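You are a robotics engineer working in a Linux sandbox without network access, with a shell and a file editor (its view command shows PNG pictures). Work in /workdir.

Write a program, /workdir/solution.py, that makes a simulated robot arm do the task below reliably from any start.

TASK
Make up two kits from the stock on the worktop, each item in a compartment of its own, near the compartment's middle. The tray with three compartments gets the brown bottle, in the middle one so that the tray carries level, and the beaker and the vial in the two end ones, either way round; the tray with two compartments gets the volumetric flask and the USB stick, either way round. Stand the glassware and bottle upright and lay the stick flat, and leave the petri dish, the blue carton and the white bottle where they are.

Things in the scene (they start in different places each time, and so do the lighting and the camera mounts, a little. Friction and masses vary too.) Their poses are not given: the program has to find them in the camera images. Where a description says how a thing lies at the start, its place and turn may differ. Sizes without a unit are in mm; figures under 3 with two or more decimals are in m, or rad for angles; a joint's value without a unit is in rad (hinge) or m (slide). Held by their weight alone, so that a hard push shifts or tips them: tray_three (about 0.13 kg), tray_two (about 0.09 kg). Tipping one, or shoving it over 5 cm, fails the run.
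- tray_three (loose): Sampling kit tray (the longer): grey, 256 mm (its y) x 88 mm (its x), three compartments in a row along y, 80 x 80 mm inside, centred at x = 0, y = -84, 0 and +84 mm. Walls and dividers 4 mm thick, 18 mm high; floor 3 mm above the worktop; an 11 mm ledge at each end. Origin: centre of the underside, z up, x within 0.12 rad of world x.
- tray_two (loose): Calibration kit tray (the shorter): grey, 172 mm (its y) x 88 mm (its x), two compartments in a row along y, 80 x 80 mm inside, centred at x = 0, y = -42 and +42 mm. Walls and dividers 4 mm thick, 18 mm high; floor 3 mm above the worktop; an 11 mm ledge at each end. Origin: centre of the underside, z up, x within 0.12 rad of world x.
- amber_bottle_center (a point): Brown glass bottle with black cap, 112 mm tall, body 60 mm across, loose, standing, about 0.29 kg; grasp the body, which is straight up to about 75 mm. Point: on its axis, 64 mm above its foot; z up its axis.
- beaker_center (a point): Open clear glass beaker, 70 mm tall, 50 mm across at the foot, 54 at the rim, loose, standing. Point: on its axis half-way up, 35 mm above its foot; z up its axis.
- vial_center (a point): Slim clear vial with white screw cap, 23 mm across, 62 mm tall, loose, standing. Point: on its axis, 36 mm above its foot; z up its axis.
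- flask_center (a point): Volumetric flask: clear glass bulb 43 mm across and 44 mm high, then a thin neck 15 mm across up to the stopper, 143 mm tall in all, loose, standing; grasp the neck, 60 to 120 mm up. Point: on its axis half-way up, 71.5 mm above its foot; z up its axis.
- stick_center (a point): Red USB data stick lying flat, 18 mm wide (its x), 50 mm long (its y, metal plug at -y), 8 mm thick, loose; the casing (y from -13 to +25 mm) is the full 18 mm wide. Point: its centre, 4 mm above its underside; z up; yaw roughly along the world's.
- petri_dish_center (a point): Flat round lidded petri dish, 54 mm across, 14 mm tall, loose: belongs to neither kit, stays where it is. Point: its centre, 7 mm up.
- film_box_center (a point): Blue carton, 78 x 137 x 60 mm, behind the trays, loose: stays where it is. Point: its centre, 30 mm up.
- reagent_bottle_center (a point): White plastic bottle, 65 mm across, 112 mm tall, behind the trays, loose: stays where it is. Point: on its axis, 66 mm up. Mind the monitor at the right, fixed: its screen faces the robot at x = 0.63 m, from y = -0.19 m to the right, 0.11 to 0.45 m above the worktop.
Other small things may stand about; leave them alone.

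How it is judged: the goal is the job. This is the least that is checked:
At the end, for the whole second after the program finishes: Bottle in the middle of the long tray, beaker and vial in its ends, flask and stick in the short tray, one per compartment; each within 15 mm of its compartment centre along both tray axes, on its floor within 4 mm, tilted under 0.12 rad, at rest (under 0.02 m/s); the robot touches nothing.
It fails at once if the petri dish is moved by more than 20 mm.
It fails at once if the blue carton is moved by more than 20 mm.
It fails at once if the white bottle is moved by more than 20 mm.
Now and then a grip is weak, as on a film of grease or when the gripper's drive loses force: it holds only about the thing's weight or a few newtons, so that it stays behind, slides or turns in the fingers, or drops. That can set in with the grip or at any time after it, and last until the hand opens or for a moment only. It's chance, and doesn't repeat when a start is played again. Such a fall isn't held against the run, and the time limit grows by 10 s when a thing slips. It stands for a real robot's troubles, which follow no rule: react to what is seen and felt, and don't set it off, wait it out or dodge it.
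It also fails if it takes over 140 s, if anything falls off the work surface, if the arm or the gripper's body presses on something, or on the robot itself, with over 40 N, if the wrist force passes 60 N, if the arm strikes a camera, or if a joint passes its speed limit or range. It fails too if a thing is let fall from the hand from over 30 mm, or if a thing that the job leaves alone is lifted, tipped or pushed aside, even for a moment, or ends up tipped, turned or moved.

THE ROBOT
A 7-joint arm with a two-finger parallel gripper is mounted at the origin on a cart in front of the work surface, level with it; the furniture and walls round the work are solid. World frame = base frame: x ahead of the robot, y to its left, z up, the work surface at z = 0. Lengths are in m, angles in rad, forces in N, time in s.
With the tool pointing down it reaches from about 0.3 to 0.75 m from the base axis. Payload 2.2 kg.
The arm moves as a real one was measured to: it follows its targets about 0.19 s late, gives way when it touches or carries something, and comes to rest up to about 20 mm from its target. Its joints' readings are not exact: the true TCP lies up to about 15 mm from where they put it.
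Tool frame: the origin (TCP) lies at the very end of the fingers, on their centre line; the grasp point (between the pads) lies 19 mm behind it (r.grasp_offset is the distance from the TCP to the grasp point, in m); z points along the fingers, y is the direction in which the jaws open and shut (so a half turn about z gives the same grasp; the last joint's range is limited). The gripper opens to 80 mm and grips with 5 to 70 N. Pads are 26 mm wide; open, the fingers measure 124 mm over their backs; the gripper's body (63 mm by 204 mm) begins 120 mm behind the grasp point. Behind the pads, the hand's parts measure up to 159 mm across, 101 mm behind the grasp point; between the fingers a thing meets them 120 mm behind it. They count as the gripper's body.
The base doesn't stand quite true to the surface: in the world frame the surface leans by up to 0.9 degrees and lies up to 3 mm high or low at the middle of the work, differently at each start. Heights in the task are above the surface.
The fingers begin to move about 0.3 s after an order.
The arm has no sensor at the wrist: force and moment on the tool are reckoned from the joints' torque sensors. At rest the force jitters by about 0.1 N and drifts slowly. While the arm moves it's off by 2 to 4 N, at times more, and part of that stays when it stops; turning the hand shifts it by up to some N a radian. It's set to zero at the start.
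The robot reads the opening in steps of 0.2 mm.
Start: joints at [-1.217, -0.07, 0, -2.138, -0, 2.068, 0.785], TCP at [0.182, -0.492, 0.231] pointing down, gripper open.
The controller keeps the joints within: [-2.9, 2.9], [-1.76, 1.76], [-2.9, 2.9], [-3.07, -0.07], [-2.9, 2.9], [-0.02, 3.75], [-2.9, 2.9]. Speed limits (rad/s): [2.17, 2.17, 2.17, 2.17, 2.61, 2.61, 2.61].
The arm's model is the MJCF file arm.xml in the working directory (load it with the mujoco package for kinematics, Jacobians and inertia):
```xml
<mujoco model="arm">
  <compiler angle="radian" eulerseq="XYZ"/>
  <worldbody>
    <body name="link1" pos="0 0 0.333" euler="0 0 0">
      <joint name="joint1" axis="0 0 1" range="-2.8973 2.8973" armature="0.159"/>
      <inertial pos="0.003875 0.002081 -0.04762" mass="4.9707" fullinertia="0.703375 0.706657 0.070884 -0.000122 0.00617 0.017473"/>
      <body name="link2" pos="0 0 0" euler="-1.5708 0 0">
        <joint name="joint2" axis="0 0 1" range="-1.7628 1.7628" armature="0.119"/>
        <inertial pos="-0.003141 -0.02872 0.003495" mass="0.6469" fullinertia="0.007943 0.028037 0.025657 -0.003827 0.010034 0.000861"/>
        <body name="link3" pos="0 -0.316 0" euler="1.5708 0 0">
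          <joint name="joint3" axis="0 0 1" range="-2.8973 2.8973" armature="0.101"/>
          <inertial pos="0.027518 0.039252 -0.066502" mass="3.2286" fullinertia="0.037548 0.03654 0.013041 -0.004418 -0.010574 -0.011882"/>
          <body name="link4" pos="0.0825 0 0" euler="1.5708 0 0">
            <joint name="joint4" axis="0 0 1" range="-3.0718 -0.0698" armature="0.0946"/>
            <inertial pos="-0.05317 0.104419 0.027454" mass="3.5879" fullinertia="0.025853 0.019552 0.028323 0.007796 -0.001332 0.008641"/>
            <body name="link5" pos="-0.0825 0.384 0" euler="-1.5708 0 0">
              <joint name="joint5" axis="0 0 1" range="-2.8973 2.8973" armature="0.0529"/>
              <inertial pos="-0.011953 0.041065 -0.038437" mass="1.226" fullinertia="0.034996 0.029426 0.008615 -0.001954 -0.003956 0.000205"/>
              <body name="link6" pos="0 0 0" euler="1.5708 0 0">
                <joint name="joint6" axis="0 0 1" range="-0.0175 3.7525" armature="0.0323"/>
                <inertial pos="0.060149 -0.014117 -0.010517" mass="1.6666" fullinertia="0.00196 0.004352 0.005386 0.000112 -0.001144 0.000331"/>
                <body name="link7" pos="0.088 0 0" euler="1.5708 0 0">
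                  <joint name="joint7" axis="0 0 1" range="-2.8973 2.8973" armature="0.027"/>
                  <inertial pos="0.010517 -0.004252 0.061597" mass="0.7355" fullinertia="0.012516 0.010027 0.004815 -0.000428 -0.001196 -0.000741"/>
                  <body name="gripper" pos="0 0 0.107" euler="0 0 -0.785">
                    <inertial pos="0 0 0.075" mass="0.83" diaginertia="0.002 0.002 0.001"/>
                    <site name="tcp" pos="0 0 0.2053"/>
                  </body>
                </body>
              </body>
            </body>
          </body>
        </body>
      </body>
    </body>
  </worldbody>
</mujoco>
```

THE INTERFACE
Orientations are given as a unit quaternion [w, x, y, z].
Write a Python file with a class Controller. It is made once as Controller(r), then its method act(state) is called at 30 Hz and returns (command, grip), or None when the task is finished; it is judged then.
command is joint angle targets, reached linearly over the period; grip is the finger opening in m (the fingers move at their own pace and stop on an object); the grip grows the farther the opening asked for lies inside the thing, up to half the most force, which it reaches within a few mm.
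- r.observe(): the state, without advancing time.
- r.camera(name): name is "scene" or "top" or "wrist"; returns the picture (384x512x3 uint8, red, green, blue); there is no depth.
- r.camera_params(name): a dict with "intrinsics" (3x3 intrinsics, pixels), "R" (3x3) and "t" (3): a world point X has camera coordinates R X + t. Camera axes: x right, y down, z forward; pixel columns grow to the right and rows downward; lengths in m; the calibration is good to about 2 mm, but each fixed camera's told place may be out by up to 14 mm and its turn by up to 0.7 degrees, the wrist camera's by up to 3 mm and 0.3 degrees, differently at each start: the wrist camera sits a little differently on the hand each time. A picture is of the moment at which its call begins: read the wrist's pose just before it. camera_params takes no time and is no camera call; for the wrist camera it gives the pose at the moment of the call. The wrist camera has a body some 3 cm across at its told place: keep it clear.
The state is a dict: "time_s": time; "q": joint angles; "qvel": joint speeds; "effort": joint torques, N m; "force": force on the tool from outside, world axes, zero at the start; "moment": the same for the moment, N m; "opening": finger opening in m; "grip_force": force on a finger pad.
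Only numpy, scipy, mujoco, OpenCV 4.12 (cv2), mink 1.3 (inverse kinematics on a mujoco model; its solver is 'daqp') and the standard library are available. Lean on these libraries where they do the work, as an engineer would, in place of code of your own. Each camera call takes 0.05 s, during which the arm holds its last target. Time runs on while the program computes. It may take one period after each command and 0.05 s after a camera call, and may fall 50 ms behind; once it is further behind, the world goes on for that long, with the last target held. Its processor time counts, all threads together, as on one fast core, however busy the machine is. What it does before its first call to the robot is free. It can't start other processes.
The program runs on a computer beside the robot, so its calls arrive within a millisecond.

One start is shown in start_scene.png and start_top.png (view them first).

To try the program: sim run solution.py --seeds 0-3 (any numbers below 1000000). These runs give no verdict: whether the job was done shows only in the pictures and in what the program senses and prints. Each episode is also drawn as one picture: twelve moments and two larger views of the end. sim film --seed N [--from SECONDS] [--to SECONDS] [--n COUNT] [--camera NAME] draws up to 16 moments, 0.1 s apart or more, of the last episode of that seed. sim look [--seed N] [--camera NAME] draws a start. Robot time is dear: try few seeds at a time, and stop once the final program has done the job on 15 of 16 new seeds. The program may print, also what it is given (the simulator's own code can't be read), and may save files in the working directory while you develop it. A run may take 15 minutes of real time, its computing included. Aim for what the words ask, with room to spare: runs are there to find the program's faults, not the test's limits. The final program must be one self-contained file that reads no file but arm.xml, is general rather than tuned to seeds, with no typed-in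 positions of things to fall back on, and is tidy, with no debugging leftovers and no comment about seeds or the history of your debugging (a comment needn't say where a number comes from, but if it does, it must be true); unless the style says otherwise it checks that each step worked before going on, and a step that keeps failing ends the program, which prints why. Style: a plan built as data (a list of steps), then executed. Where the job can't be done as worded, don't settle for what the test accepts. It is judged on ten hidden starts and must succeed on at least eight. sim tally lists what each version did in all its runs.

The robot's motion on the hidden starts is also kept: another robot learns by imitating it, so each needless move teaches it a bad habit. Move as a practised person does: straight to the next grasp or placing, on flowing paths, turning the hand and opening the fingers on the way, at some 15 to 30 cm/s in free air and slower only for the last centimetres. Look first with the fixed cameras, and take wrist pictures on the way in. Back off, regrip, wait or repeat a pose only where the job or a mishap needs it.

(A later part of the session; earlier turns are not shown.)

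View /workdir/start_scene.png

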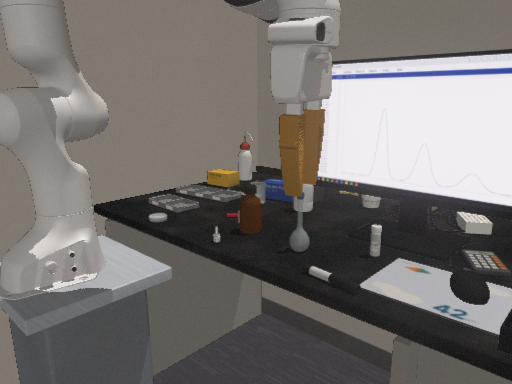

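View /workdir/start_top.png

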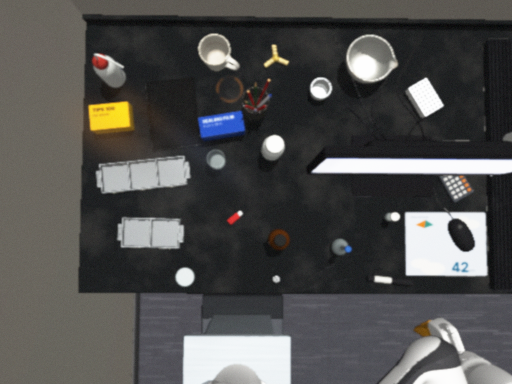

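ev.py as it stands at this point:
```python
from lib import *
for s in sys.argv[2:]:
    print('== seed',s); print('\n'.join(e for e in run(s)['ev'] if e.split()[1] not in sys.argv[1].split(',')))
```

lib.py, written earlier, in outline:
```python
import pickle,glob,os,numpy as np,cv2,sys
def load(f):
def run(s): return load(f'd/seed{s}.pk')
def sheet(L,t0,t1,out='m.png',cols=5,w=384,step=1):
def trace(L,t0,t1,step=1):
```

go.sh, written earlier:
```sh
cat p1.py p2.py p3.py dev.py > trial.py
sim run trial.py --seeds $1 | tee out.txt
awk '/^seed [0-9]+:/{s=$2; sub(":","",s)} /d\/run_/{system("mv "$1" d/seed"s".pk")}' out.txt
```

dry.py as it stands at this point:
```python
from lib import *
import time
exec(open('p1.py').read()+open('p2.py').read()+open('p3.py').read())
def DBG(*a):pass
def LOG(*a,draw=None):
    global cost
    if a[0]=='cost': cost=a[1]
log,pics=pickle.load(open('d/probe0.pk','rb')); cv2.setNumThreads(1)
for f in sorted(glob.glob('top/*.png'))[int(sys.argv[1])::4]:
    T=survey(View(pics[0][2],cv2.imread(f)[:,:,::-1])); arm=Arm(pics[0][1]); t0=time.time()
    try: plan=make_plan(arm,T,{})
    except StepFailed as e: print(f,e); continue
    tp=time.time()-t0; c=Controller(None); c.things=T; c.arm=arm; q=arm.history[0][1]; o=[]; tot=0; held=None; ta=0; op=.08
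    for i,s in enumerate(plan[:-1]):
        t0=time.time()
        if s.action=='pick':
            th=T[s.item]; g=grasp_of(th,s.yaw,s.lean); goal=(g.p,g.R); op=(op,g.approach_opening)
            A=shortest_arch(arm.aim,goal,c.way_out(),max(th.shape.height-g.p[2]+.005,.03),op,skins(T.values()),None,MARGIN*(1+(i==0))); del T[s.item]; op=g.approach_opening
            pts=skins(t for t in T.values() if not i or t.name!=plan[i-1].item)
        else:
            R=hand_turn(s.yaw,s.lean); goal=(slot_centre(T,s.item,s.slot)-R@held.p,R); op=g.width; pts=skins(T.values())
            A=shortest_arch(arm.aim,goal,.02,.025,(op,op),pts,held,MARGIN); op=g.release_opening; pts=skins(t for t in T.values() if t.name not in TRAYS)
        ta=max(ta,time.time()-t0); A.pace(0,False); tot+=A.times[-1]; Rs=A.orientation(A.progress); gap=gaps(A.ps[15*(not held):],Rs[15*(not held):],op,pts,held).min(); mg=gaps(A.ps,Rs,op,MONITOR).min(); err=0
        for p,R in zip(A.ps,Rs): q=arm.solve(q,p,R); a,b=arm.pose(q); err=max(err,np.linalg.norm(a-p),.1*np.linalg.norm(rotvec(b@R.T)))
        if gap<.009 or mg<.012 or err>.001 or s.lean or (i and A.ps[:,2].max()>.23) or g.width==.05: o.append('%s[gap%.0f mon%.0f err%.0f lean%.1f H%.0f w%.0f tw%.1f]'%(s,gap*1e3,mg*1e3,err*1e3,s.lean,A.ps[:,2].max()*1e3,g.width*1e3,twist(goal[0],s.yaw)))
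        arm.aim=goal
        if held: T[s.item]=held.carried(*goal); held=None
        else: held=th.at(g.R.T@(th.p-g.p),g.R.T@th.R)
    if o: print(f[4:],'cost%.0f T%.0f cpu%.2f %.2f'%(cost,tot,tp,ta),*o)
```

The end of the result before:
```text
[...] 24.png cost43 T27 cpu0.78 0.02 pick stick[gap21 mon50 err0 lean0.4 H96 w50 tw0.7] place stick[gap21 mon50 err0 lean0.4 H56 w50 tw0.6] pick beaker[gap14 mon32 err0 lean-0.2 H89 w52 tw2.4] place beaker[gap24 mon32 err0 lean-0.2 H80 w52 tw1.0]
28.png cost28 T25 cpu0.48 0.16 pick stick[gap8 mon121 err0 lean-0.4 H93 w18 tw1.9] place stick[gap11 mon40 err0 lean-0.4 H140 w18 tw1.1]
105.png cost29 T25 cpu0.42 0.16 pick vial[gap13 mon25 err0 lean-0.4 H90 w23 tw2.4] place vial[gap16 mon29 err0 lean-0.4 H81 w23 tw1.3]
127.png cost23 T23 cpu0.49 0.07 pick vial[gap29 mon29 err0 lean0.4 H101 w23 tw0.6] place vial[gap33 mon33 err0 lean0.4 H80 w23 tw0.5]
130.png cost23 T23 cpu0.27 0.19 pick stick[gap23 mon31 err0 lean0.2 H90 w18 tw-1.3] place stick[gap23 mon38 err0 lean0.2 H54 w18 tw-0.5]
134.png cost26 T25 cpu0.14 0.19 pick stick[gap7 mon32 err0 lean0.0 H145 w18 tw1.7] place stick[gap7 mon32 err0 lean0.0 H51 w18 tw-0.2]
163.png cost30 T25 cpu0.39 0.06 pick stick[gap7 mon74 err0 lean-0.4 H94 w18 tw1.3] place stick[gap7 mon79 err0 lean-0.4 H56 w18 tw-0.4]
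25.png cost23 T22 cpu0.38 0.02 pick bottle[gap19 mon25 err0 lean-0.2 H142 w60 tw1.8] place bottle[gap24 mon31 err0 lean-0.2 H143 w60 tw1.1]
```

```bash
cd /workdir; sed -e "s#sorted(glob.glob('top/\*.png'))\[int(sys.argv\[1\])::4\]#['top/%s.png'%a for a in sys.argv[1:]]#" -e 's/A.orientation(A.progress)/A.orientation(A.turned)/' -e "s/^        arm.aim=goal/        arm.aim=goal; G=gaps(A.ps,Rs,op,pts,held); k=np.unravel_index(G.argmin(),G.shape); print('  ',s,goal[0],round(s.yaw,2),'%.3f'%G.min(),k[0],A.ps[k[0]],pts[k[1]])/" dry.py > dry1.py; sed -i 's/A.orientation(A.progress)/A.orientation(A.turned)/' dry.py; python dry1.py 115 132 17; bash go.sh 3,125,132,115;  python ev.py fit,held,end 3 125 132 115
```

```text
   pick bottle [ 0.31 -0.3   0.04] 5.24 0.031 160 [ 0.31 -0.3   0.04] [ 0.27 -0.37  0.02]
   place bottle [0.44 0.06 0.04] 0.26 0.023 50 [ 0.34 -0.21  0.13] [ 0.36 -0.19  0.07]
   pick stick [ 0.49 -0.18 -0.  ] 0.76 0.023 0 [0.44 0.06 0.04] [0.44 0.11 0.02]
   place stick [0.53 0.27 0.  ] 1.53 0.017 83 [0.54 0.05 0.05] [0.47 0.06 0.09]
   pick beaker [ 0.62 -0.16  0.03] 1.83 0.000 0 [0.53 0.27 0.  ] [0.49 0.26 0.02]
   place beaker [0.44 0.14 0.03] 1.57 0.004 12 [ 0.62 -0.16  0.07] [ 0.62 -0.18  0.11]
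   pick vial [ 0.36 -0.18  0.03] 1.05 0.010 0 [0.44 0.14 0.03] [0.48 0.15 0.02]
   place vial [ 0.45 -0.02  0.03] 1.05 0.027 150 [ 0.45 -0.02  0.05] [0.42 0.04 0.09]
   pick flask [ 0.48 -0.4   0.07] 0.79 0.015 0 [ 0.45 -0.02  0.03] [ 0.49 -0.03  0.02]
   place flask [0.53 0.35 0.07] 0.79 0.026 93 [0.51 0.06 0.18] [0.46 0.06 0.11]
115.png cost26 T24 cpu0.42 0.11 pick beaker[gap22 mon36 err0 lean-0.4 H92 w52 tw2.1] place beaker[gap4 mon34 err0 lean-0.4 H144 w52 tw1.3]
   pick beaker [ 0.57 -0.11  0.03] 1.57 0.024 103 [ 0.51 -0.13  0.27] [ 0.62 -0.18  0.42]
   place beaker [0.62 0.12 0.03] 1.05 0.028 160 [0.62 0.12 0.03] [0.71 0.1  0.06]
   pick vial [ 0.48 -0.02  0.03] 1.05 0.014 0 [0.62 0.12 0.03] [0.66 0.11 0.02]
   place vial [0.6  0.29 0.03] 1.05 0.018 82 [0.54 0.15 0.09] [0.59 0.14 0.07]
   pick bottle [ 0.41 -0.09  0.04] 1.05 0.013 0 [0.6  0.29 0.03] [0.56 0.3  0.02]
   place bottle [0.61 0.21 0.04] 1.05 0.024 133 [0.61 0.2  0.12] [0.62 0.15 0.07]
   pick stick [ 0.51 -0.21  0.01] 1.67 0.016 160 [ 0.51 -0.21  0.01] [ 0.62 -0.18  0.14]
   place stick [0.36 0.22 0.01] 1.63 0.016 0 [ 0.51 -0.21  0.01] [ 0.62 -0.18  0.14]
   pick flask [ 0.36 -0.17  0.07] 1.05 0.005 0 [0.36 0.22 0.01] [0.32 0.24 0.02]
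   place flask [0.35 0.31 0.07] 1.05 0.026 35 [ 0.36 -0.08  0.12] [ 0.31 -0.08  0.04]
132.png cost27 T25 cpu0.36 0.09 pick stick[gap16 mon16 err0 lean-0.4 H145 w18 tw2.1] place stick[gap16 mon16 err0 lean-0.4 H57 w18 tw1.1]
   pick beaker [ 0.38 -0.24  0.03] 5.5 0.039 159 [ 0.38 -0.24  0.03] [ 0.4  -0.15  0.07]
   place beaker [0.39 0.27 0.03] 6.02 0.022 34 [ 0.38 -0.17  0.12] [ 0.39 -0.15  0.07]
   pick stick [0.62 0.06 0.  ] -0.05 0.003 141 [0.62 0.06 0.06] [0.64 0.11 0.06]
   place stick [0.53 0.24 0.01] 0.88 0.007 9 [0.62 0.06 0.02] [0.64 0.11 0.06]
   pick bottle [0.52 0.03 0.04] 1.05 0.000 0 [0.53 0.24 0.01] [0.48 0.26 0.02]
   place bottle [0.39 0.19 0.04] 1.05 0.027 146 [0.39 0.19 0.06] [0.39 0.25 0.07]
   pick vial [ 0.4  -0.14  0.03] 1.05 0.022 0 [0.39 0.19 0.04] [0.34 0.19 0.02]
   place vial [0.38 0.11 0.03] 1.05 0.032 152 [0.38 0.11 0.05] [0.37 0.17 0.09]
   pick flask [ 0.45 -0.36  0.07] 0.79 0.014 0 [0.38 0.11 0.03] [0.42 0.1  0.02]
   place flask [0.52 0.32 0.07] 0.79 0.037 160 [0.52 0.32 0.07] [0.51 0.26 0.01]
17.png cost37 T22 cpu0.28 0.04 pick stick[gap3 mon145 err0 lean0.2 H108 w50 tw-0.2] place stick[gap7 mon145 err0 lean0.2 H52 w50 tw0.4]
seed 3: ran (35.16 s, 0.41 s of it while the program computed)
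  peaks (forces smoothed over 0.04 s; joint_speed as a share of its limit): {'wrist_N': 8.73, 'joint_speed': 0.78}
  printed:
    d/run_219614396.pk
    33.8 Both kits are made up.
seed 125: ran (35.73 s, 0.4 s of it while the program computed)
  peaks (forces smoothed over 0.04 s; joint_speed as a share of its limit): {'wrist_N': 8.62, 'joint_speed': 0.66}
  printed:
    d/run_219614660.pk
    34.3 Both kits are made up.
seed 132: ran (63.33 s, 3.91 s of it while the program computed)
  peaks (forces smoothed over 0.04 s; joint_speed as a share of its limit): {'wrist_N': 21.71, 'joint_speed': 0.81}
  printed:
    d/run_219614806.pk
    6.0 During 'place flask': the flask is held only loosely.
    19.5 During 'place vial': the vial is held only loosely.
    43.3 During 'place stick': the stick is held only loosely.
    49.4 During 'place stick': the stick is held only loosely.
    55.6 During 'place stick': the stick is held only loosely.
    61.9 During 'place stick': the stick is held only loosely.
    61.9 Giving up: the stick is held only loosely.
seed 115: ran (35.76 s, 0.76 s of it while the program computed)
  peaks (forces smoothed over 0.04 s; joint_speed as a share of its limit): {'wrist_N': 6.56, 'joint_speed': 0.75}
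  printed:
    d/run_219614979.pk
    34.4 Both kits are made up.
seed 3 drawn, picture: /workdir/pics/film_12_3.png
seed 115 drawn, picture: /workdir/pics/film_12_115.png
seed 125 drawn, picture: /workdir/pics/film_12_125.png
seed 132 drawn, picture: /workdir/pics/film_12_132.png
4 run
== seed 3
0.16 calib 0.975 [ 0.301  0.62  -0.301]
0.16 cost 39.347
0.16 step pick beaker None 5.760 0.000
0.43 arch 0.463 2.200 0.237
1.57 register 1 0.848 [0.    0.012 0.   ]
3.27 grasp [0.617 0.159 1.034] 50.064 25.373
3.27 step place beaker 0 0.262 -0.000
3.34 arch 0.749 3.961 0.190
6.83 touch [0.362 0.586 0.827] 12.999
7.19 step pick vial None 0.262 0.000
7.19 arch 0.350 1.893 0.100
7.69 chk beaker 0.850 [519.755 188.831   0.131] 0.787
7.69 sits beaker 0 [ 0.429  0.786 -0.934]
9.74 grasp [0.631 0.164 1.066] 20.160 34.999
9.74 step place vial 2 0.524 -0.000
9.74 arch 0.460 2.869 0.079
12.21 touch [-0.407 -0.762  1.002] 6.875
12.61 step pick bottle None 0.524 0.000
12.61 arch 0.629 2.876 0.151
13.11 chk vial 0.922 [516.235 356.329   3.724] 0.260
13.11 sits vial 2 [-0.202 -0.746  0.702]
16.11 grasp [ 0.375 -0.09   1.195] 56.448 35.558
16.11 step place bottle 1 1.047 0.000
16.11 arch 0.533 3.143 0.146
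18.69 touch [-0.041  1.015  4.098] 9.416
19.09 step pick stick None 2.878 -0.200
19.09 arch 0.615 3.620 0.149
19.59 chk bottle 0.825 [518.377 274.264   4.802] 0.526
19.59 sits bottle 1 [-0.408  1.362  1.987]
22.43 touch [-0.939 -0.839 -4.18 ] 6.093
22.98 grasp [ 0.631 -0.447 -3.189] 46.200 35.416
22.98 step place stick 0 0.706 -0.200
22.98 arch 0.462 3.237 0.047
25.69 touch [-2.33   0.971  3.094] 15.324
26.09 step pick flask None 0.524 0.000
26.09 arch 0.573 2.659 0.166
26.59 chk stick 0.976 [374.141 153.633   3.058] -2.439
26.59 sits stick 0 [-3.146 -2.193 -0.551]
29.43 grasp [ 0.118 -0.16   1.677] 12.264 34.997
29.43 step place flask 1 0.524 -0.000
29.43 arch 0.581 3.324 0.120
31.73 inhand flask 0.545 0.563 0.760 5.657
32.14 touch [0.125 1.668 6.464] 5.648
32.54 step withdraw None 0.000 0.000
32.54 arch 0.131 0.984 0.209
33.04 chk flask 0.833 [381.609 238.657   5.518] -0.001
33.04 sits flask 1 [0.298 1.463 6.196]
33.76 PRINT Both kits are made up.
== seed 125
0.25 calib 1.000 [1.261 0.359 0.084]
0.25 cost 28.540
0.25 step pick beaker None 6.021 0.000
0.50 arch 0.346 1.788 0.232
1.00 register 1 0.880 [0.012 0.009 0.   ]
2.92 grasp [0.18  0.204 0.055] 50.064 22.912
2.92 step place beaker 2 0.000 0.000
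2.92 arch 0.776 4.060 0.137
6.50 touch [ 0.174  1.35  -0.029] 15.012
6.87 step pick bottle None 0.000 0.000
6.87 arch 0.719 3.187 0.150
7.37 chk beaker 0.895 [504.838 317.787   1.136] 0.263
7.37 sits beaker 2 [ 0.127  1.013 -2.045]
10.68 grasp [-0.249 -0.485  0.196] 57.120 35.001
10.68 step place bottle 1 1.047 0.000
10.68 arch 0.551 3.209 0.088
13.30 touch [-0.414 -0.049  4.118] 8.750
13.70 step pick vial None 1.047 0.000
13.70 arch 0.771 3.363 0.153
14.20 chk bottle 1.000 [500.183 232.26    5.081] 1.047
14.20 sits bottle 1 [-0.64   0.119  1.457]
17.73 grasp [ 0.274 -0.547 -0.36 ] 20.328 34.994
17.73 step place vial 0 1.047 0.000
17.73 arch 0.601 3.404 0.079
20.75 touch [ 0.643  0.349 -1.885] 7.394
21.15 step pick stick None 1.625 0.200
21.15 arch 0.372 2.523 0.093
21.65 chk vial 0.411 [494.651 144.214  -3.031] -0.003
21.65 sits vial 0 [-1.472 -3.181 -5.746]
23.32 touch [-0.2   -1.731 -0.293] 5.856
23.87 grasp [ 0.128 -1.568 -0.476] 15.288 35.337
23.87 step place stick 1 1.556 0.200
23.87 arch 0.421 2.721 0.056
26.22 touch [-0.331 -0.443  2.   ] 13.252
26.62 step pick flask None 2.356 0.000
26.62 arch 0.615 2.809 0.163
27.12 chk stick 1.000 [633.238 321.775   9.606] -0.017
27.12 sits stick 1 [ 0.113 -0.822  3.223]
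30.08 grasp [0.283 0.097 1.385] 12.432 34.997
30.08 step place flask 0 2.356 -0.000
30.08 arch 0.481 2.947 0.125
32.72 touch [ 0.568  0.586 -1.707] 5.247
33.12 step withdraw None 0.000 0.000
33.12 arch 0.132 0.985 0.207
33.62 chk flask 0.750 [636.17  237.028   0.716] -0.000
33.62 sits flask 0 [ 2.102 -1.803 -4.974]
34.33 PRINT Both kits are made up.
== seed 132
0.22 calib 1.000 [ 1.303  0.504 -0.195]
0.22 cost 40.198
0.22 step pick flask None 0.262 0.000
0.93 arch 0.448 2.278 0.238
2.07 register 1 0.859 [-0.012  0.015 -0.   ]
3.87 grasp [0.628 0.642 1.254] 12.432 34.996
3.87 step place flask 1 0.262 -0.000
3.87 arch 0.645 3.563 0.189
4.27 slip the flask is held only loosely False 0.001 [ 0.387 -0.2    0.   ]
4.27 arch 0.053 1.213 0.109
6.05 PRINT During 'place flask': the flask is held only loosely.
6.05 arch 0.144 1.029 0.200
7.42 search flask 0.753 [ 385.744 -200.99     6.203] [-0.  0.  1.]
7.42 sits flask 0 [ -18.342 -401.999    3.204]
7.42 sits flask 1 [ -18.342 -485.999    3.204]
7.42 cost 39.026
7.42 step pick flask None 0.262 0.000
8.15 arch 0.150 1.144 0.213
9.97 grasp [ 0.45  -0.173  1.535] 11.256 35.027
9.97 step place flask 1 0.262 -0.000
9.97 arch 0.645 3.562 0.188
12.27 inhand flask 0.000 0.413 0.720 13.130
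12.58 inhand flask 0.000 0.381 0.222 19.921
13.03 touch [-0.283  1.118  2.097] 5.308
13.43 step pick vial None 0.262 0.000
13.43 arch 0.495 2.404 0.165
13.93 chk flask 0.500 [352.206 280.457   3.981] 0.001
13.93 sits flask 1 [-1.003  1.665 -1.757]
16.52 grasp [ 1.242 -0.644  1.711] 19.152 35.036
16.52 step place vial 2 0.262 -0.000
16.52 arch 0.424 2.732 0.081
17.52 slip the vial is held only loosely False 0.002 [0.484 0.178 0.003]
17.52 arch 0.114 1.591 0.080
19.12 touch [ 4.314 -0.747 -3.229] 25.184
19.52 PRINT During 'place vial': the vial is held only loosely.
19.52 arch 0.171 1.131 0.200
20.98 search vial 0.900 [488.84  177.919   2.527] [-0.  0.  1.]
20.98 sits vial 0 [-132.358   83.706   -5.207]
20.98 sits vial 2 [-132.358  -84.294   -5.207]
20.98 cost 33.167
20.98 step pick vial None 0.262 0.000
22.14 arch 0.184 1.227 0.207
24.02 grasp [ 1.017 -0.117  0.481] 19.320 35.029
24.02 step place vial 2 0.262 -0.000
24.02 arch 0.238 2.031 0.080
25.81 touch [-0.236  1.43  -2.222] 14.161
26.21 step pick bottle None 0.262 0.000
26.21 arch 0.597 2.768 0.152
26.71 chk vial 0.833 [615.604 276.195   7.726] 0.001
26.71 sits vial 2 [ 1.819  1.451 -0.566]
29.61 grasp [-0.416  0.037 -1.167] 56.616 35.188
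29.61 step place bottle 1 1.047 -0.000
29.61 arch 0.438 2.785 0.093
31.94 touch [0.39  0.701 1.118] 8.276
32.34 step pick beaker None 1.309 -0.200
32.34 arch 0.488 2.380 0.152
32.84 chk bottle 0.930 [623.205 191.576   9.792] 0.785
32.84 sits bottle 1 [0.944 0.188 0.953]
35.36 grasp [-0.347  0.36  -0.346] 50.064 17.032
35.36 step place beaker 0 1.571 -0.200
35.36 arch 0.314 2.317 0.084
37.29 touch [-0.338  2.157 -0.138] 9.748
37.69 step pick stick None 0.193 0.400
37.69 arch 0.473 3.373 0.097
38.19 chk beaker 0.778 [628.882 104.299  10.853] 0.262
38.19 sits beaker 0 [-0.767  1.146  1.454]
40.94 touch [ 0.216 -0.851 -7.73 ] 5.647
41.49 grasp [ 1.32  -1.156 -5.41 ] 45.528 16.124
41.49 step place stick 0 2.463 0.400
41.49 arch 0.551 3.461 0.056
41.79 slip the stick is held only loosely False 0.000 [ 0.544 -0.237  0.005]
41.79 arch 0.035 0.985 0.025
42.79 touch [-0.338 -0.777  3.354] 32.396
43.26 PRINT During 'place stick': the stick is held only loosely.
43.26 arch 0.205 1.257 0.200
44.86 search stick 0.826 [ 544.916 -238.331   10.381] [-0. -0.  1.]
44.86 sits stick 0 [ 132.311 -450.873    3.795]
44.86 sits stick 1 [ 132.311 -534.873    3.795]
44.86 cost 20.176
44.86 step pick stick None 0.176 0.400
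45.34 arch 0.227 1.942 0.206
47.12 touch [-0.158 -0.659 -5.413] 6.070
47.67 grasp [ 1.043 -0.908 -4.564] 45.528 16.016
47.67 step place stick 0 2.465 0.400
47.67 arch 0.553 3.462 0.056
47.98 slip the stick is held only loosely False 0.000 [ 0.549 -0.238  0.005]
47.98 arch 0.034 0.971 0.025
48.98 touch [-0.376 -0.806  2.645] 31.308
49.44 PRINT During 'place stick': the stick is held only loosely.
49.44 arch 0.207 1.264 0.200
51.04 search stick 0.840 [ 549.985 -238.257    9.799] [-0.  0.  1.]
51.04 sits stick 0 [ 137.358 -451.349    3.213]
51.04 sits stick 1 [ 137.358 -535.349    3.213]
51.04 cost 20.200
51.04 step pick stick None 0.173 0.400
51.44 arch 0.230 1.952 0.206
53.29 touch [ 0.272 -0.526 -6.547] 7.219
53.84 grasp [ 1.022 -1.443 -5.407] 45.528 16.097
53.84 step place stick 0 2.465 0.400
53.84 arch 0.555 3.464 0.056
54.14 slip the stick is held only loosely False 0.000 [ 0.554 -0.238  0.005]
54.14 arch 0.034 0.980 0.025
55.14 touch [-0.337 -0.708  3.442] 31.487
55.61 PRINT During 'place stick': the stick is held only loosely.
55.61 arch 0.209 1.271 0.200
57.24 search stick 0.839 [ 555.3   -238.897    9.6  ] [-0.  0.  1.]
57.24 sits stick 0 [ 142.572 -452.561    3.014]
57.24 sits stick 1 [ 142.572 -536.561    3.014]
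57.24 cost 20.228
57.24 step pick stick None 0.174 0.400
57.79 arch 0.232 1.961 0.206
59.61 touch [-0.242 -0.956 -6.108] 5.849
60.16 grasp [ 0.999 -1.283 -5.327] 45.528 16.007
60.16 step place stick 0 2.465 0.400
60.16 arch 0.558 3.469 0.056
60.46 slip the stick is held only loosely False 0.000 [ 0.56  -0.238  0.005]
60.46 arch 0.035 0.983 0.025
61.46 touch [-0.475 -0.853  3.483] 32.575
61.92 PRINT During 'place stick': the stick is held only loosely.
61.92 PRINT Giving up: the stick is held only loosely.
== seed 115
0.11 calib 0.932 [ 0.118 -1.511  1.319]
0.11 cost 29.710
0.11 step pick bottle None 5.236 0.000
0.72 arch 0.359 1.853 0.235
1.86 register 1 0.789 [0.009 0.003 0.   ]
3.21 grasp [-0.303 -0.326 -0.446] 56.952 35.006
3.21 step place bottle 1 0.000 0.000
3.21 arch 0.542 3.170 0.133
5.86 touch [0.394 1.16  2.293] 5.732
6.26 step pick stick None 0.768 0.200
6.26 arch 0.494 2.978 0.158
6.76 chk bottle 0.982 [478.654  64.186   0.655] 1.049
6.76 sits bottle 1 [ 0.518  1.026 -0.251]
8.82 touch [-1.098 -0.17   0.512] 5.393
9.38 grasp [-0.    -0.34   1.327] 15.288 35.386
9.38 step place stick 0 -0.030 0.200
9.46 arch 0.623 3.479 0.120
12.46 touch [-1.121  0.558  2.075] 7.367
12.86 step pick beaker None 0.785 -0.400
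12.86 arch 0.533 2.514 0.091
13.36 chk stick 0.974 [560.372 270.406   0.99 ] -1.610
13.36 sits stick 0 [-0.867  1.293  1.093]
16.01 grasp [ 0.729  1.698 -0.158] 50.064 27.880
16.01 step place beaker 2 1.047 -0.400
16.01 arch 0.586 3.352 0.184
18.96 touch [-0.214  0.812 -0.094] 6.438
19.32 step pick vial None 1.047 0.000
19.32 arch 0.537 2.474 0.164
19.82 chk beaker 0.758 [471.324 146.762  -1.039] 0.262
19.82 sits beaker 2 [ 0.287  1.019 -1.243]
22.48 grasp [-0.198  0.526 -0.254] 20.328 34.998
22.48 step place vial 0 1.047 0.000
22.48 arch 0.265 2.133 0.074
24.38 touch [ 0.88   1.47  -4.027] 18.745
24.77 step pick flask None 2.618 0.000
24.77 arch 0.536 2.604 0.162
25.27 chk vial 0.533 [482.044 -25.345  -2.427] -0.001
25.27 sits vial 0 [-2.764 -3.671 -3.049]
28.06 grasp [-2.727  0.639  2.847] 12.432 34.999
28.06 step place flask 1 2.356 0.000
28.11 arch 1.038 5.051 0.237
32.77 touch [ 0.892  0.519 -2.66 ] 7.743
33.17 step withdraw None 0.000 0.000
33.17 arch 0.130 0.979 0.200
33.67 chk flask 0.850 [564.428 353.639  -3.018] -0.265
33.67 sits flask 1 [ 0.716  0.976 -3.114]
34.36 PRINT Both kits are made up.
```

```bash
cd /workdir; cp d/seed132.pk d/s132.pk; python -c "
from lib import *
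L=run(132)
for a,b,s in((3.8,6,3),(17,19.4,3),(40.6,43.1,2)): trace(L,a,b,s);print()
big([(132,t) for t in (4.8,18.2,40.2,41.1,42.2,44.8)],3,1.25)
" | cut -c1-100
```

View /workdir/m.png

```text
3.83 [ 392.  -206.3   78.6] err [ 5.4 -6.   1.5] [-17. -10.  11.] F [-1.4 -1.1  0.7] op 13.1 gf 10.2
3.93 [ 392.1 -206.4   78.7] err [ 5.4 -6.1  1.6] [-17. -10.  11.] F [-1.2 -0.5 -0. ] op 12.4 gf 35.0
4.03 [ 392.  -206.4   79.4] err [ 5.3 -6.1  1.3] [-17. -10.  11.] F [-1.   0.1 -2.8] op 13.3 gf 6.2 
4.13 [ 391.5 -206.3   82.8] err [ 4.9 -6.   0.6] [-17.  -9.  11.] F [-0.9 -0.2 -1.7] op 13.9 gf 3.5 
4.23 [ 391.7 -206.6   94.5] err [ 5.  -6.3 -0.9] [-18.  -9.  11.] F [-0.5 -2.6 -1.6] op 13.9 gf 3.5 
4.33 [ 391.8 -207.   106.1] err [ 5.1 -6.7 -1.1] [-18.  -8.  11.] F [-0.6 -1.1 -1.2] op 13.9 gf 3.5 
4.43 [ 391.7 -207.2  108.7] err [ 5.  -6.9  0.1] [-18.  -7.  11.] F [-2.8  1.2  3.6] op 13.9 gf 3.5 
4.53 [ 391.7 -207.2  104.9] err [ 4.9 -6.9  2.1] [-18.  -7.  11.] F [-1.3 -0.1  2.6] op 13.9 gf 3.5 
4.63 [ 392.2 -207.3   97.2] err [ 5.2 -7.1  4.2] [-19.  -8.  12.] F [-0.9 -0.1  0.6] op 13.9 gf 3.5 
4.78 [ 392.3 -207.1   85.9] err [ 5.1 -6.9  3.7] [-20. -10.  12.] F [-2.  -1.   1.2] op 13.9 gf 3.5 
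4.88 [ 392.  -206.9   80.1] err [ 4.8 -6.7  2.4] [-19.  -9.  12.] F [-0.9 -0.6  0.8] op 13.9 gf 3.5 
4.98 [ 392.  -206.9   75.8] err [ 4.7 -6.7  1.3] [-19.  -8.  12.] F [-1.4  0.9 -0.1] op 13.9 gf 3.5 
5.08 [ 392.2 -206.9   72.4] err [ 4.9 -6.8  0.9] [-18.  -8.  12.] F [-1.4 -0.7  1.2] op 13.9 gf 3.5 
5.18 [ 392.6 -207.1   69.6] err [ 5.2 -6.9  1. ] [-18.  -8.  12.] F [-1.1 -0.1  0.2] op 13.9 gf 3.5 
5.28 [ 392.8 -207.2   66.9] err [ 5.4 -7.   1.3] [-18.  -8.  12.] F [-2.   0.3  0.7] op 13.9 gf 3.5 
5.38 [ 392.8 -207.1   64.1] err [ 5.5 -7.   1.6] [-18.  -8.  12.] F [-0.9  0.5  0.3] op 13.9 gf 3.5 
5.48 [ 392.8 -207.    61.2] err [ 5.4 -6.9  1.6] [-18.  -9.  11.] F [ 0.1 -1.   0.6] op 13.9 gf 3.5 
5.58 [ 392.8 -207.    58.5] err [ 5.3 -6.9  1.9] [-18.  -9.  11.] F [-2.2  0.8  1.2] op 13.9 gf 3.5 
5.68 [ 392.7 -206.9   57.7] err [ 5.3 -6.8  1.7] [-18.  -9.  11.] F [-0.4 -0.1  1.9] op 13.9 gf 3.5 
5.78 [ 392.7 -207.    57.7] err [ 5.3 -6.8  1.7] [-18.  -9.  11.] F [ 0.3 -0.6  1.6] op 13.9 gf 3.5 
5.88 [ 392.7 -206.9   57.7] err [ 5.3 -6.8  1.2] [-18.  -9.  11.] F [ 0.4 -0.6  1.4] op 13.9 gf 3.5 
5.98 [ 392.7 -206.9   57.7] err [ 5.3 -6.8  1.2] [-18.  -9.  11.] F [ 0.5 -0.7  1.4] op 13.9 gf 3.5 

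17.07 [507.  -25.2  69.8] err [ 7.7 -2.1 -0.7] [-14. -15.   6.] F [-2.2 -1.8 -0.6] op 19.2 gf 35.0 t
17.17 [516.   -1.2  76.5] err [ 7.6 -3.2  0.6] [-14. -16.   5.] F [-0.6 -2.3  2.5] op 19.2 gf 35.0 t
17.32 [530.7  37.3  81.5] err [ 7.8 -4.   3. ] [-13. -19.   5.] F [-0.5 -2.1  0.4] op 21.7 gf 5.5 tr
17.42 [540.5  64.2  82.4] err [ 7.9 -3.4  3.4] [-12. -20.   7.] F [-2.3 -5.1  0.3] op 21.7 gf 5.0 tr
17.52 [551.8  94.7  82.2] err [ 6.9 -6.6  2.6] [-12. -20.   7.] F [ 0.9  4.5 -1.3] op 21.7 gf 5.0 tr
17.62 [555.9 108.1  81.1] err [ 6.8 -4.7  1.3] [-12. -19.   7.] F [ 0.6 -0.8 -1.3] op 21.7 gf 5.0 tr
17.72 [554.2 113.   79.1] err [ 6.1 -1.3  0.2] [-12. -17.   9.] F [-0.1 -1.2 -1. ] op 21.7 gf 5.0 tr
17.82 [550.2 119.   75.5] err [ 6.7  0.  -0. ] [-12. -16.  11.] F [-0.8 -0.2 -0.6] op 21.7 gf 5.0 tr
17.97 [538.4 131.7  65. ] err [ 8.2 -0.8 -0.7] [-10. -17.  10.] F [-0.  -1.5 -0.3] op 21.7 gf 5.0 tr
18.07 [526.2 143.6  55.1] err [ 9.4 -2.5 -0.6] [-10. -17.  10.] F [ 1.  -0.3 -2.3] op 21.7 gf 5.0 tr
18.17 [516.4 153.4  47.3] err [ 9.6 -2.8 -0.6] [ -9. -17.   9.] F [-1.3 -1.8  0.3] op 21.7 gf 5.0 tr
18.32 [506.6 163.4  40. ] err [ 8.5 -1.6  0.1] [ -7. -19.   9.] F [-0.5 -0.8 -0.5] op 21.7 gf 5.0 tr
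18.42 [502.5 167.6  37.2] err [ 7.7 -0.7  0.7] [ -7. -19.  10.] F [-0.5 -0.6  1.4] op 21.7 gf 5.0 tr
18.52 [500.  169.9  35.4] err [ 7.4 -0.6  1.5] [ -6. -20.  11.] F [ 1.4 -0.5 -1. ] op 21.7 gf 5.0 tr
18.62 [498.4 171.1  34. ] err [ 7.3 -0.9  2.1] [ -6. -20.  11.] F [-1.3 -0.6  1.1] op 21.7 gf 5.0 tr
18.72 [497.1 172.1  32. ] err [ 7.6 -1.5  2.3] [ -6. -20.  11.] F [ 1.5 -1.8  1. ] op 21.7 gf 5.0 tr
18.82 [496.4 173.4  29.9] err [ 8.2 -1.6  2.4] [ -5. -21.  10.] F [-2.5 -3.1  7.5] op 20.2 gf 25.3 t
18.92 [496.9 174.8  29.9] err [ 9.9 -1.5  4.9] [ -4. -24.  10.] F [-1.7 -1.4  7.1] op 19.2 gf 35.0 t
19.02 [497.  176.   29.8] err [11.1 -1.3  7.4] [ -3. -26.  10.] F [-2.  -2.4  8.2] op 19.3 gf 35.0 t
19.12 [497.2 176.7  29.7] err [12.  -1.3 10. ] [ -3. -28.  11.] F [-1.9 -4.4 12.9] op 19.3 gf 35.0 t
19.22 [497.4 176.9  29.8] err [12.5 -1.5 12.8] [ -2. -29.  11.] F [-1.3 -2.9 10.7] op 19.3 gf 35.0 t
19.32 [497.4 177.   30. ] err [12.6 -1.4  1. ] [ -2. -29.  11.] F [-0.4 -1.2  7. ] op 19.2 gf 35.0 t

40.64 [ 545.7 -245.1   16.5] err [ 1.8 -7.8  0.5] [-22.   1.   6.] F [-0.   1.6  1.4] op 66.0 gf 0.0
40.71 [ 545.7 -245.5   14.9] err [ 1.8 -8.1  0.9] [-23.   0.   6.] F [-0.1  1.2  0.5] op 66.0 gf 0.0
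40.77 [ 545.6 -245.7   13. ] err [ 1.7 -8.2  1. ] [-23.   0.   5.] F [-0.1 -1.  -0.5] op 66.0 gf 0.0
40.84 [ 545.6 -245.5   11.1] err [ 1.7 -8.1  1. ] [-23.   0.   5.] F [ 0.1  0.5 -0.5] op 66.0 gf 0.2
40.91 [ 545.9 -245.6    9.4] err [ 2.  -8.1  1.3] [-24.  -0.   5.] F [0.7 0.5 3.9] op 66.0 gf 1.4 tr
40.98 [ 546.4 -245.7    8.6] err [ 2.6 -8.3  2.6] [-24.  -2.   5.] F [-2.5  1.   5.4] op 66.0 gf 2.2
41.04 [ 546.5 -245.7    8.5] err [ 2.7 -8.3  4. ] [-25.  -3.   5.] F [-3.1 -0.   4.7] op 66.0 gf 2.2
41.11 [ 546.7 -245.9    8.9] err [ 2.8 -8.4  1. ] [-25.  -4.   5.] F [-3.  -0.4  3.4] op 66.0 gf 1.7
41.23 [ 546.8 -245.9    9.1] err [ 3.  -8.5  0.2] [-25.  -4.   5.] F [-1.5 -0.6  1.6] op 66.0 gf 1.6
41.29 [ 546.8 -245.9    9.1] err [ 3.  -8.5  0.3] [-25.  -4.   5.] F [-0.8 -0.7  1.1] op 63.8 gf 1.5
41.36 [ 546.9 -246.     9.2] err [ 3.  -8.5  0.4] [-25.  -4.   5.] F [ 0.8 -1.   0.5] op 58.3 gf 1.3
41.42 [ 547.  -246.     9.5] err [ 3.2 -8.6  0.7] [-25.  -5.   5.] F [ 2.2 -0.1 -0. ] op 51.9 gf 1.1
41.49 [ 547.  -246.     9.6] err [ 3.2 -8.6  0.7] [-25.  -5.   5.] F [ 2.5 -0.1  0. ] op 45.5 gf 16.
41.56 [ 547.1 -246.     9.6] err [ 3.2 -8.6  0.7] [-25.  -5.   5.] F [ 2.8 -0.4  0.2] op 40.2 gf 35.
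41.62 [ 547.3 -246.2   10.2] err [ 3.5 -8.7  1.3] [-27.  -4.   6.] F [ 1.5 -0.7 -1.7] op 39.1 gf 35.
41.69 [ 547.7 -245.9   12.1] err [ 3.8 -8.5  1.2] [-27.  -2.   7.] F [ 0.7 -1.3 -2.2] op 38.8 gf 35.
41.76 [ 547.4 -244.7   16.2] err [ 3.6 -7.3 -0.2] [-25.   1.   7.] F [ 0.8  0.1 -1. ] op 38.6 gf 35.
41.83 [ 547.1 -244.    20.5] err [ 3.2 -6.5 -1.4] [-24.   3.   7.] F [-0.1  0.9 -0.1] op 38.6 gf 35.
41.89 [ 546.6 -243.5   22.4] err [ 2.8 -6.1 -2.2] [-23.   4.   6.] F [-0.4 -0.  -0.2] op 38.6 gf 35.
41.96 [ 546.5 -243.5   22.1] err [ 2.6 -6.1 -2.4] [-22.   4.   6.] F [-0.3  0.8 -0.3] op 38.6 gf 35.
42.02 [ 546.7 -243.5   19.9] err [ 1.9 -6.3 -1.3] [-21.   4.   5.] F [ 0.7 -0.9  0.4] op 38.6 gf 35.
42.09 [ 547.3 -243.8   17.2] err [ 1.4 -6.8  0.3] [-20.   3.   6.] F [-0.1  0.8  0.2] op 38.6 gf 35.
42.16 [ 547.9 -244.3   15.1] err [ 1.1 -7.4  1.6] [-20.   1.   6.] F [ 0.7 -0.   2.6] op 38.6 gf 35.
42.23 [ 548.4 -244.7   13.4] err [ 1.1 -7.8  2.6] [-20.  -1.   6.] F [-1.6 -1.8  0.4] op 38.6 gf 35.
42.29 [ 548.8 -244.7   11.6] err [ 1.1 -7.9  2.8] [-20.  -1.   6.] F [-0.8 -0.8  1. ] op 38.6 gf 35.
42.36 [ 549.3 -244.6    9.5] err [ 1.2 -7.9  2.7] [-21.  -1.   6.] F [-2.3 -0.6  8.9] op 38.6 gf 36.
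42.42 [ 550.3 -244.8    9.3] err [ 2.  -8.1  4.5] [-22.  -4.   6.] F [-3.7 -0.9  6.2] op 38.6 gf 36.
42.49 [ 550.5 -244.8    9.2] err [ 2.  -8.2  6.4] [-23.  -6.   5.] F [-4.5 -0.   8. ] op 38.6 gf 36.
42.56 [ 550.4 -244.8    9.1] err [ 1.7 -8.2  8.3] [-23.  -7.   5.] F [-4.4  0.2 10. ] op 38.8 gf 36.
42.62 [ 550.4 -244.8    8.9] err [ 1.6 -8.2 10.1] [-23.  -9.   5.] F [-5.7 -0.1 12.4] op 38.8 gf 36.
42.69 [ 550.4 -244.7    8.7] err [ 1.5 -8.1 11.8] [-22. -11.   5.] F [-7.8  0.3 15. ] op 38.8 gf 37.
42.76 [ 550.5 -244.7    8.5] err [ 1.5 -8.2 13.6] [-22. -13.   4.] F [-7.5  0.9 17.7] op 38.8 gf 37.
42.83 [ 550.9 -244.8    8.3] err [ 1.8 -8.2 15.4] [-22. -15.   4.] F [-9.2  1.9 22. ] op 38.8 gf 37.
42.89 [ 551.3 -244.9    8.5] err [ 2.3 -8.4 17.5] [-23. -17.   4.] F [-7.9  0.8 16.1] op 39.0 gf 37.
42.96 [ 551.8 -245.1    9.1] err [ 2.6 -8.6  4.6] [-26. -13.   8.] F [-1.9  0.1  7.8] op 38.8 gf 36.
43.02 [ 552.  -245.1    9.2] err [ 2.9 -8.5  1.2] [-27. -10.   9.] F [-4.   0.2  7.2] op 38.8 gf 36.
43.09 [ 552.1 -245.1    9.2] err [ 3.  -8.6  1.3] [-27.  -9.   9.] F [-4.7  0.3  7.2] op 38.8 gf 36.
```

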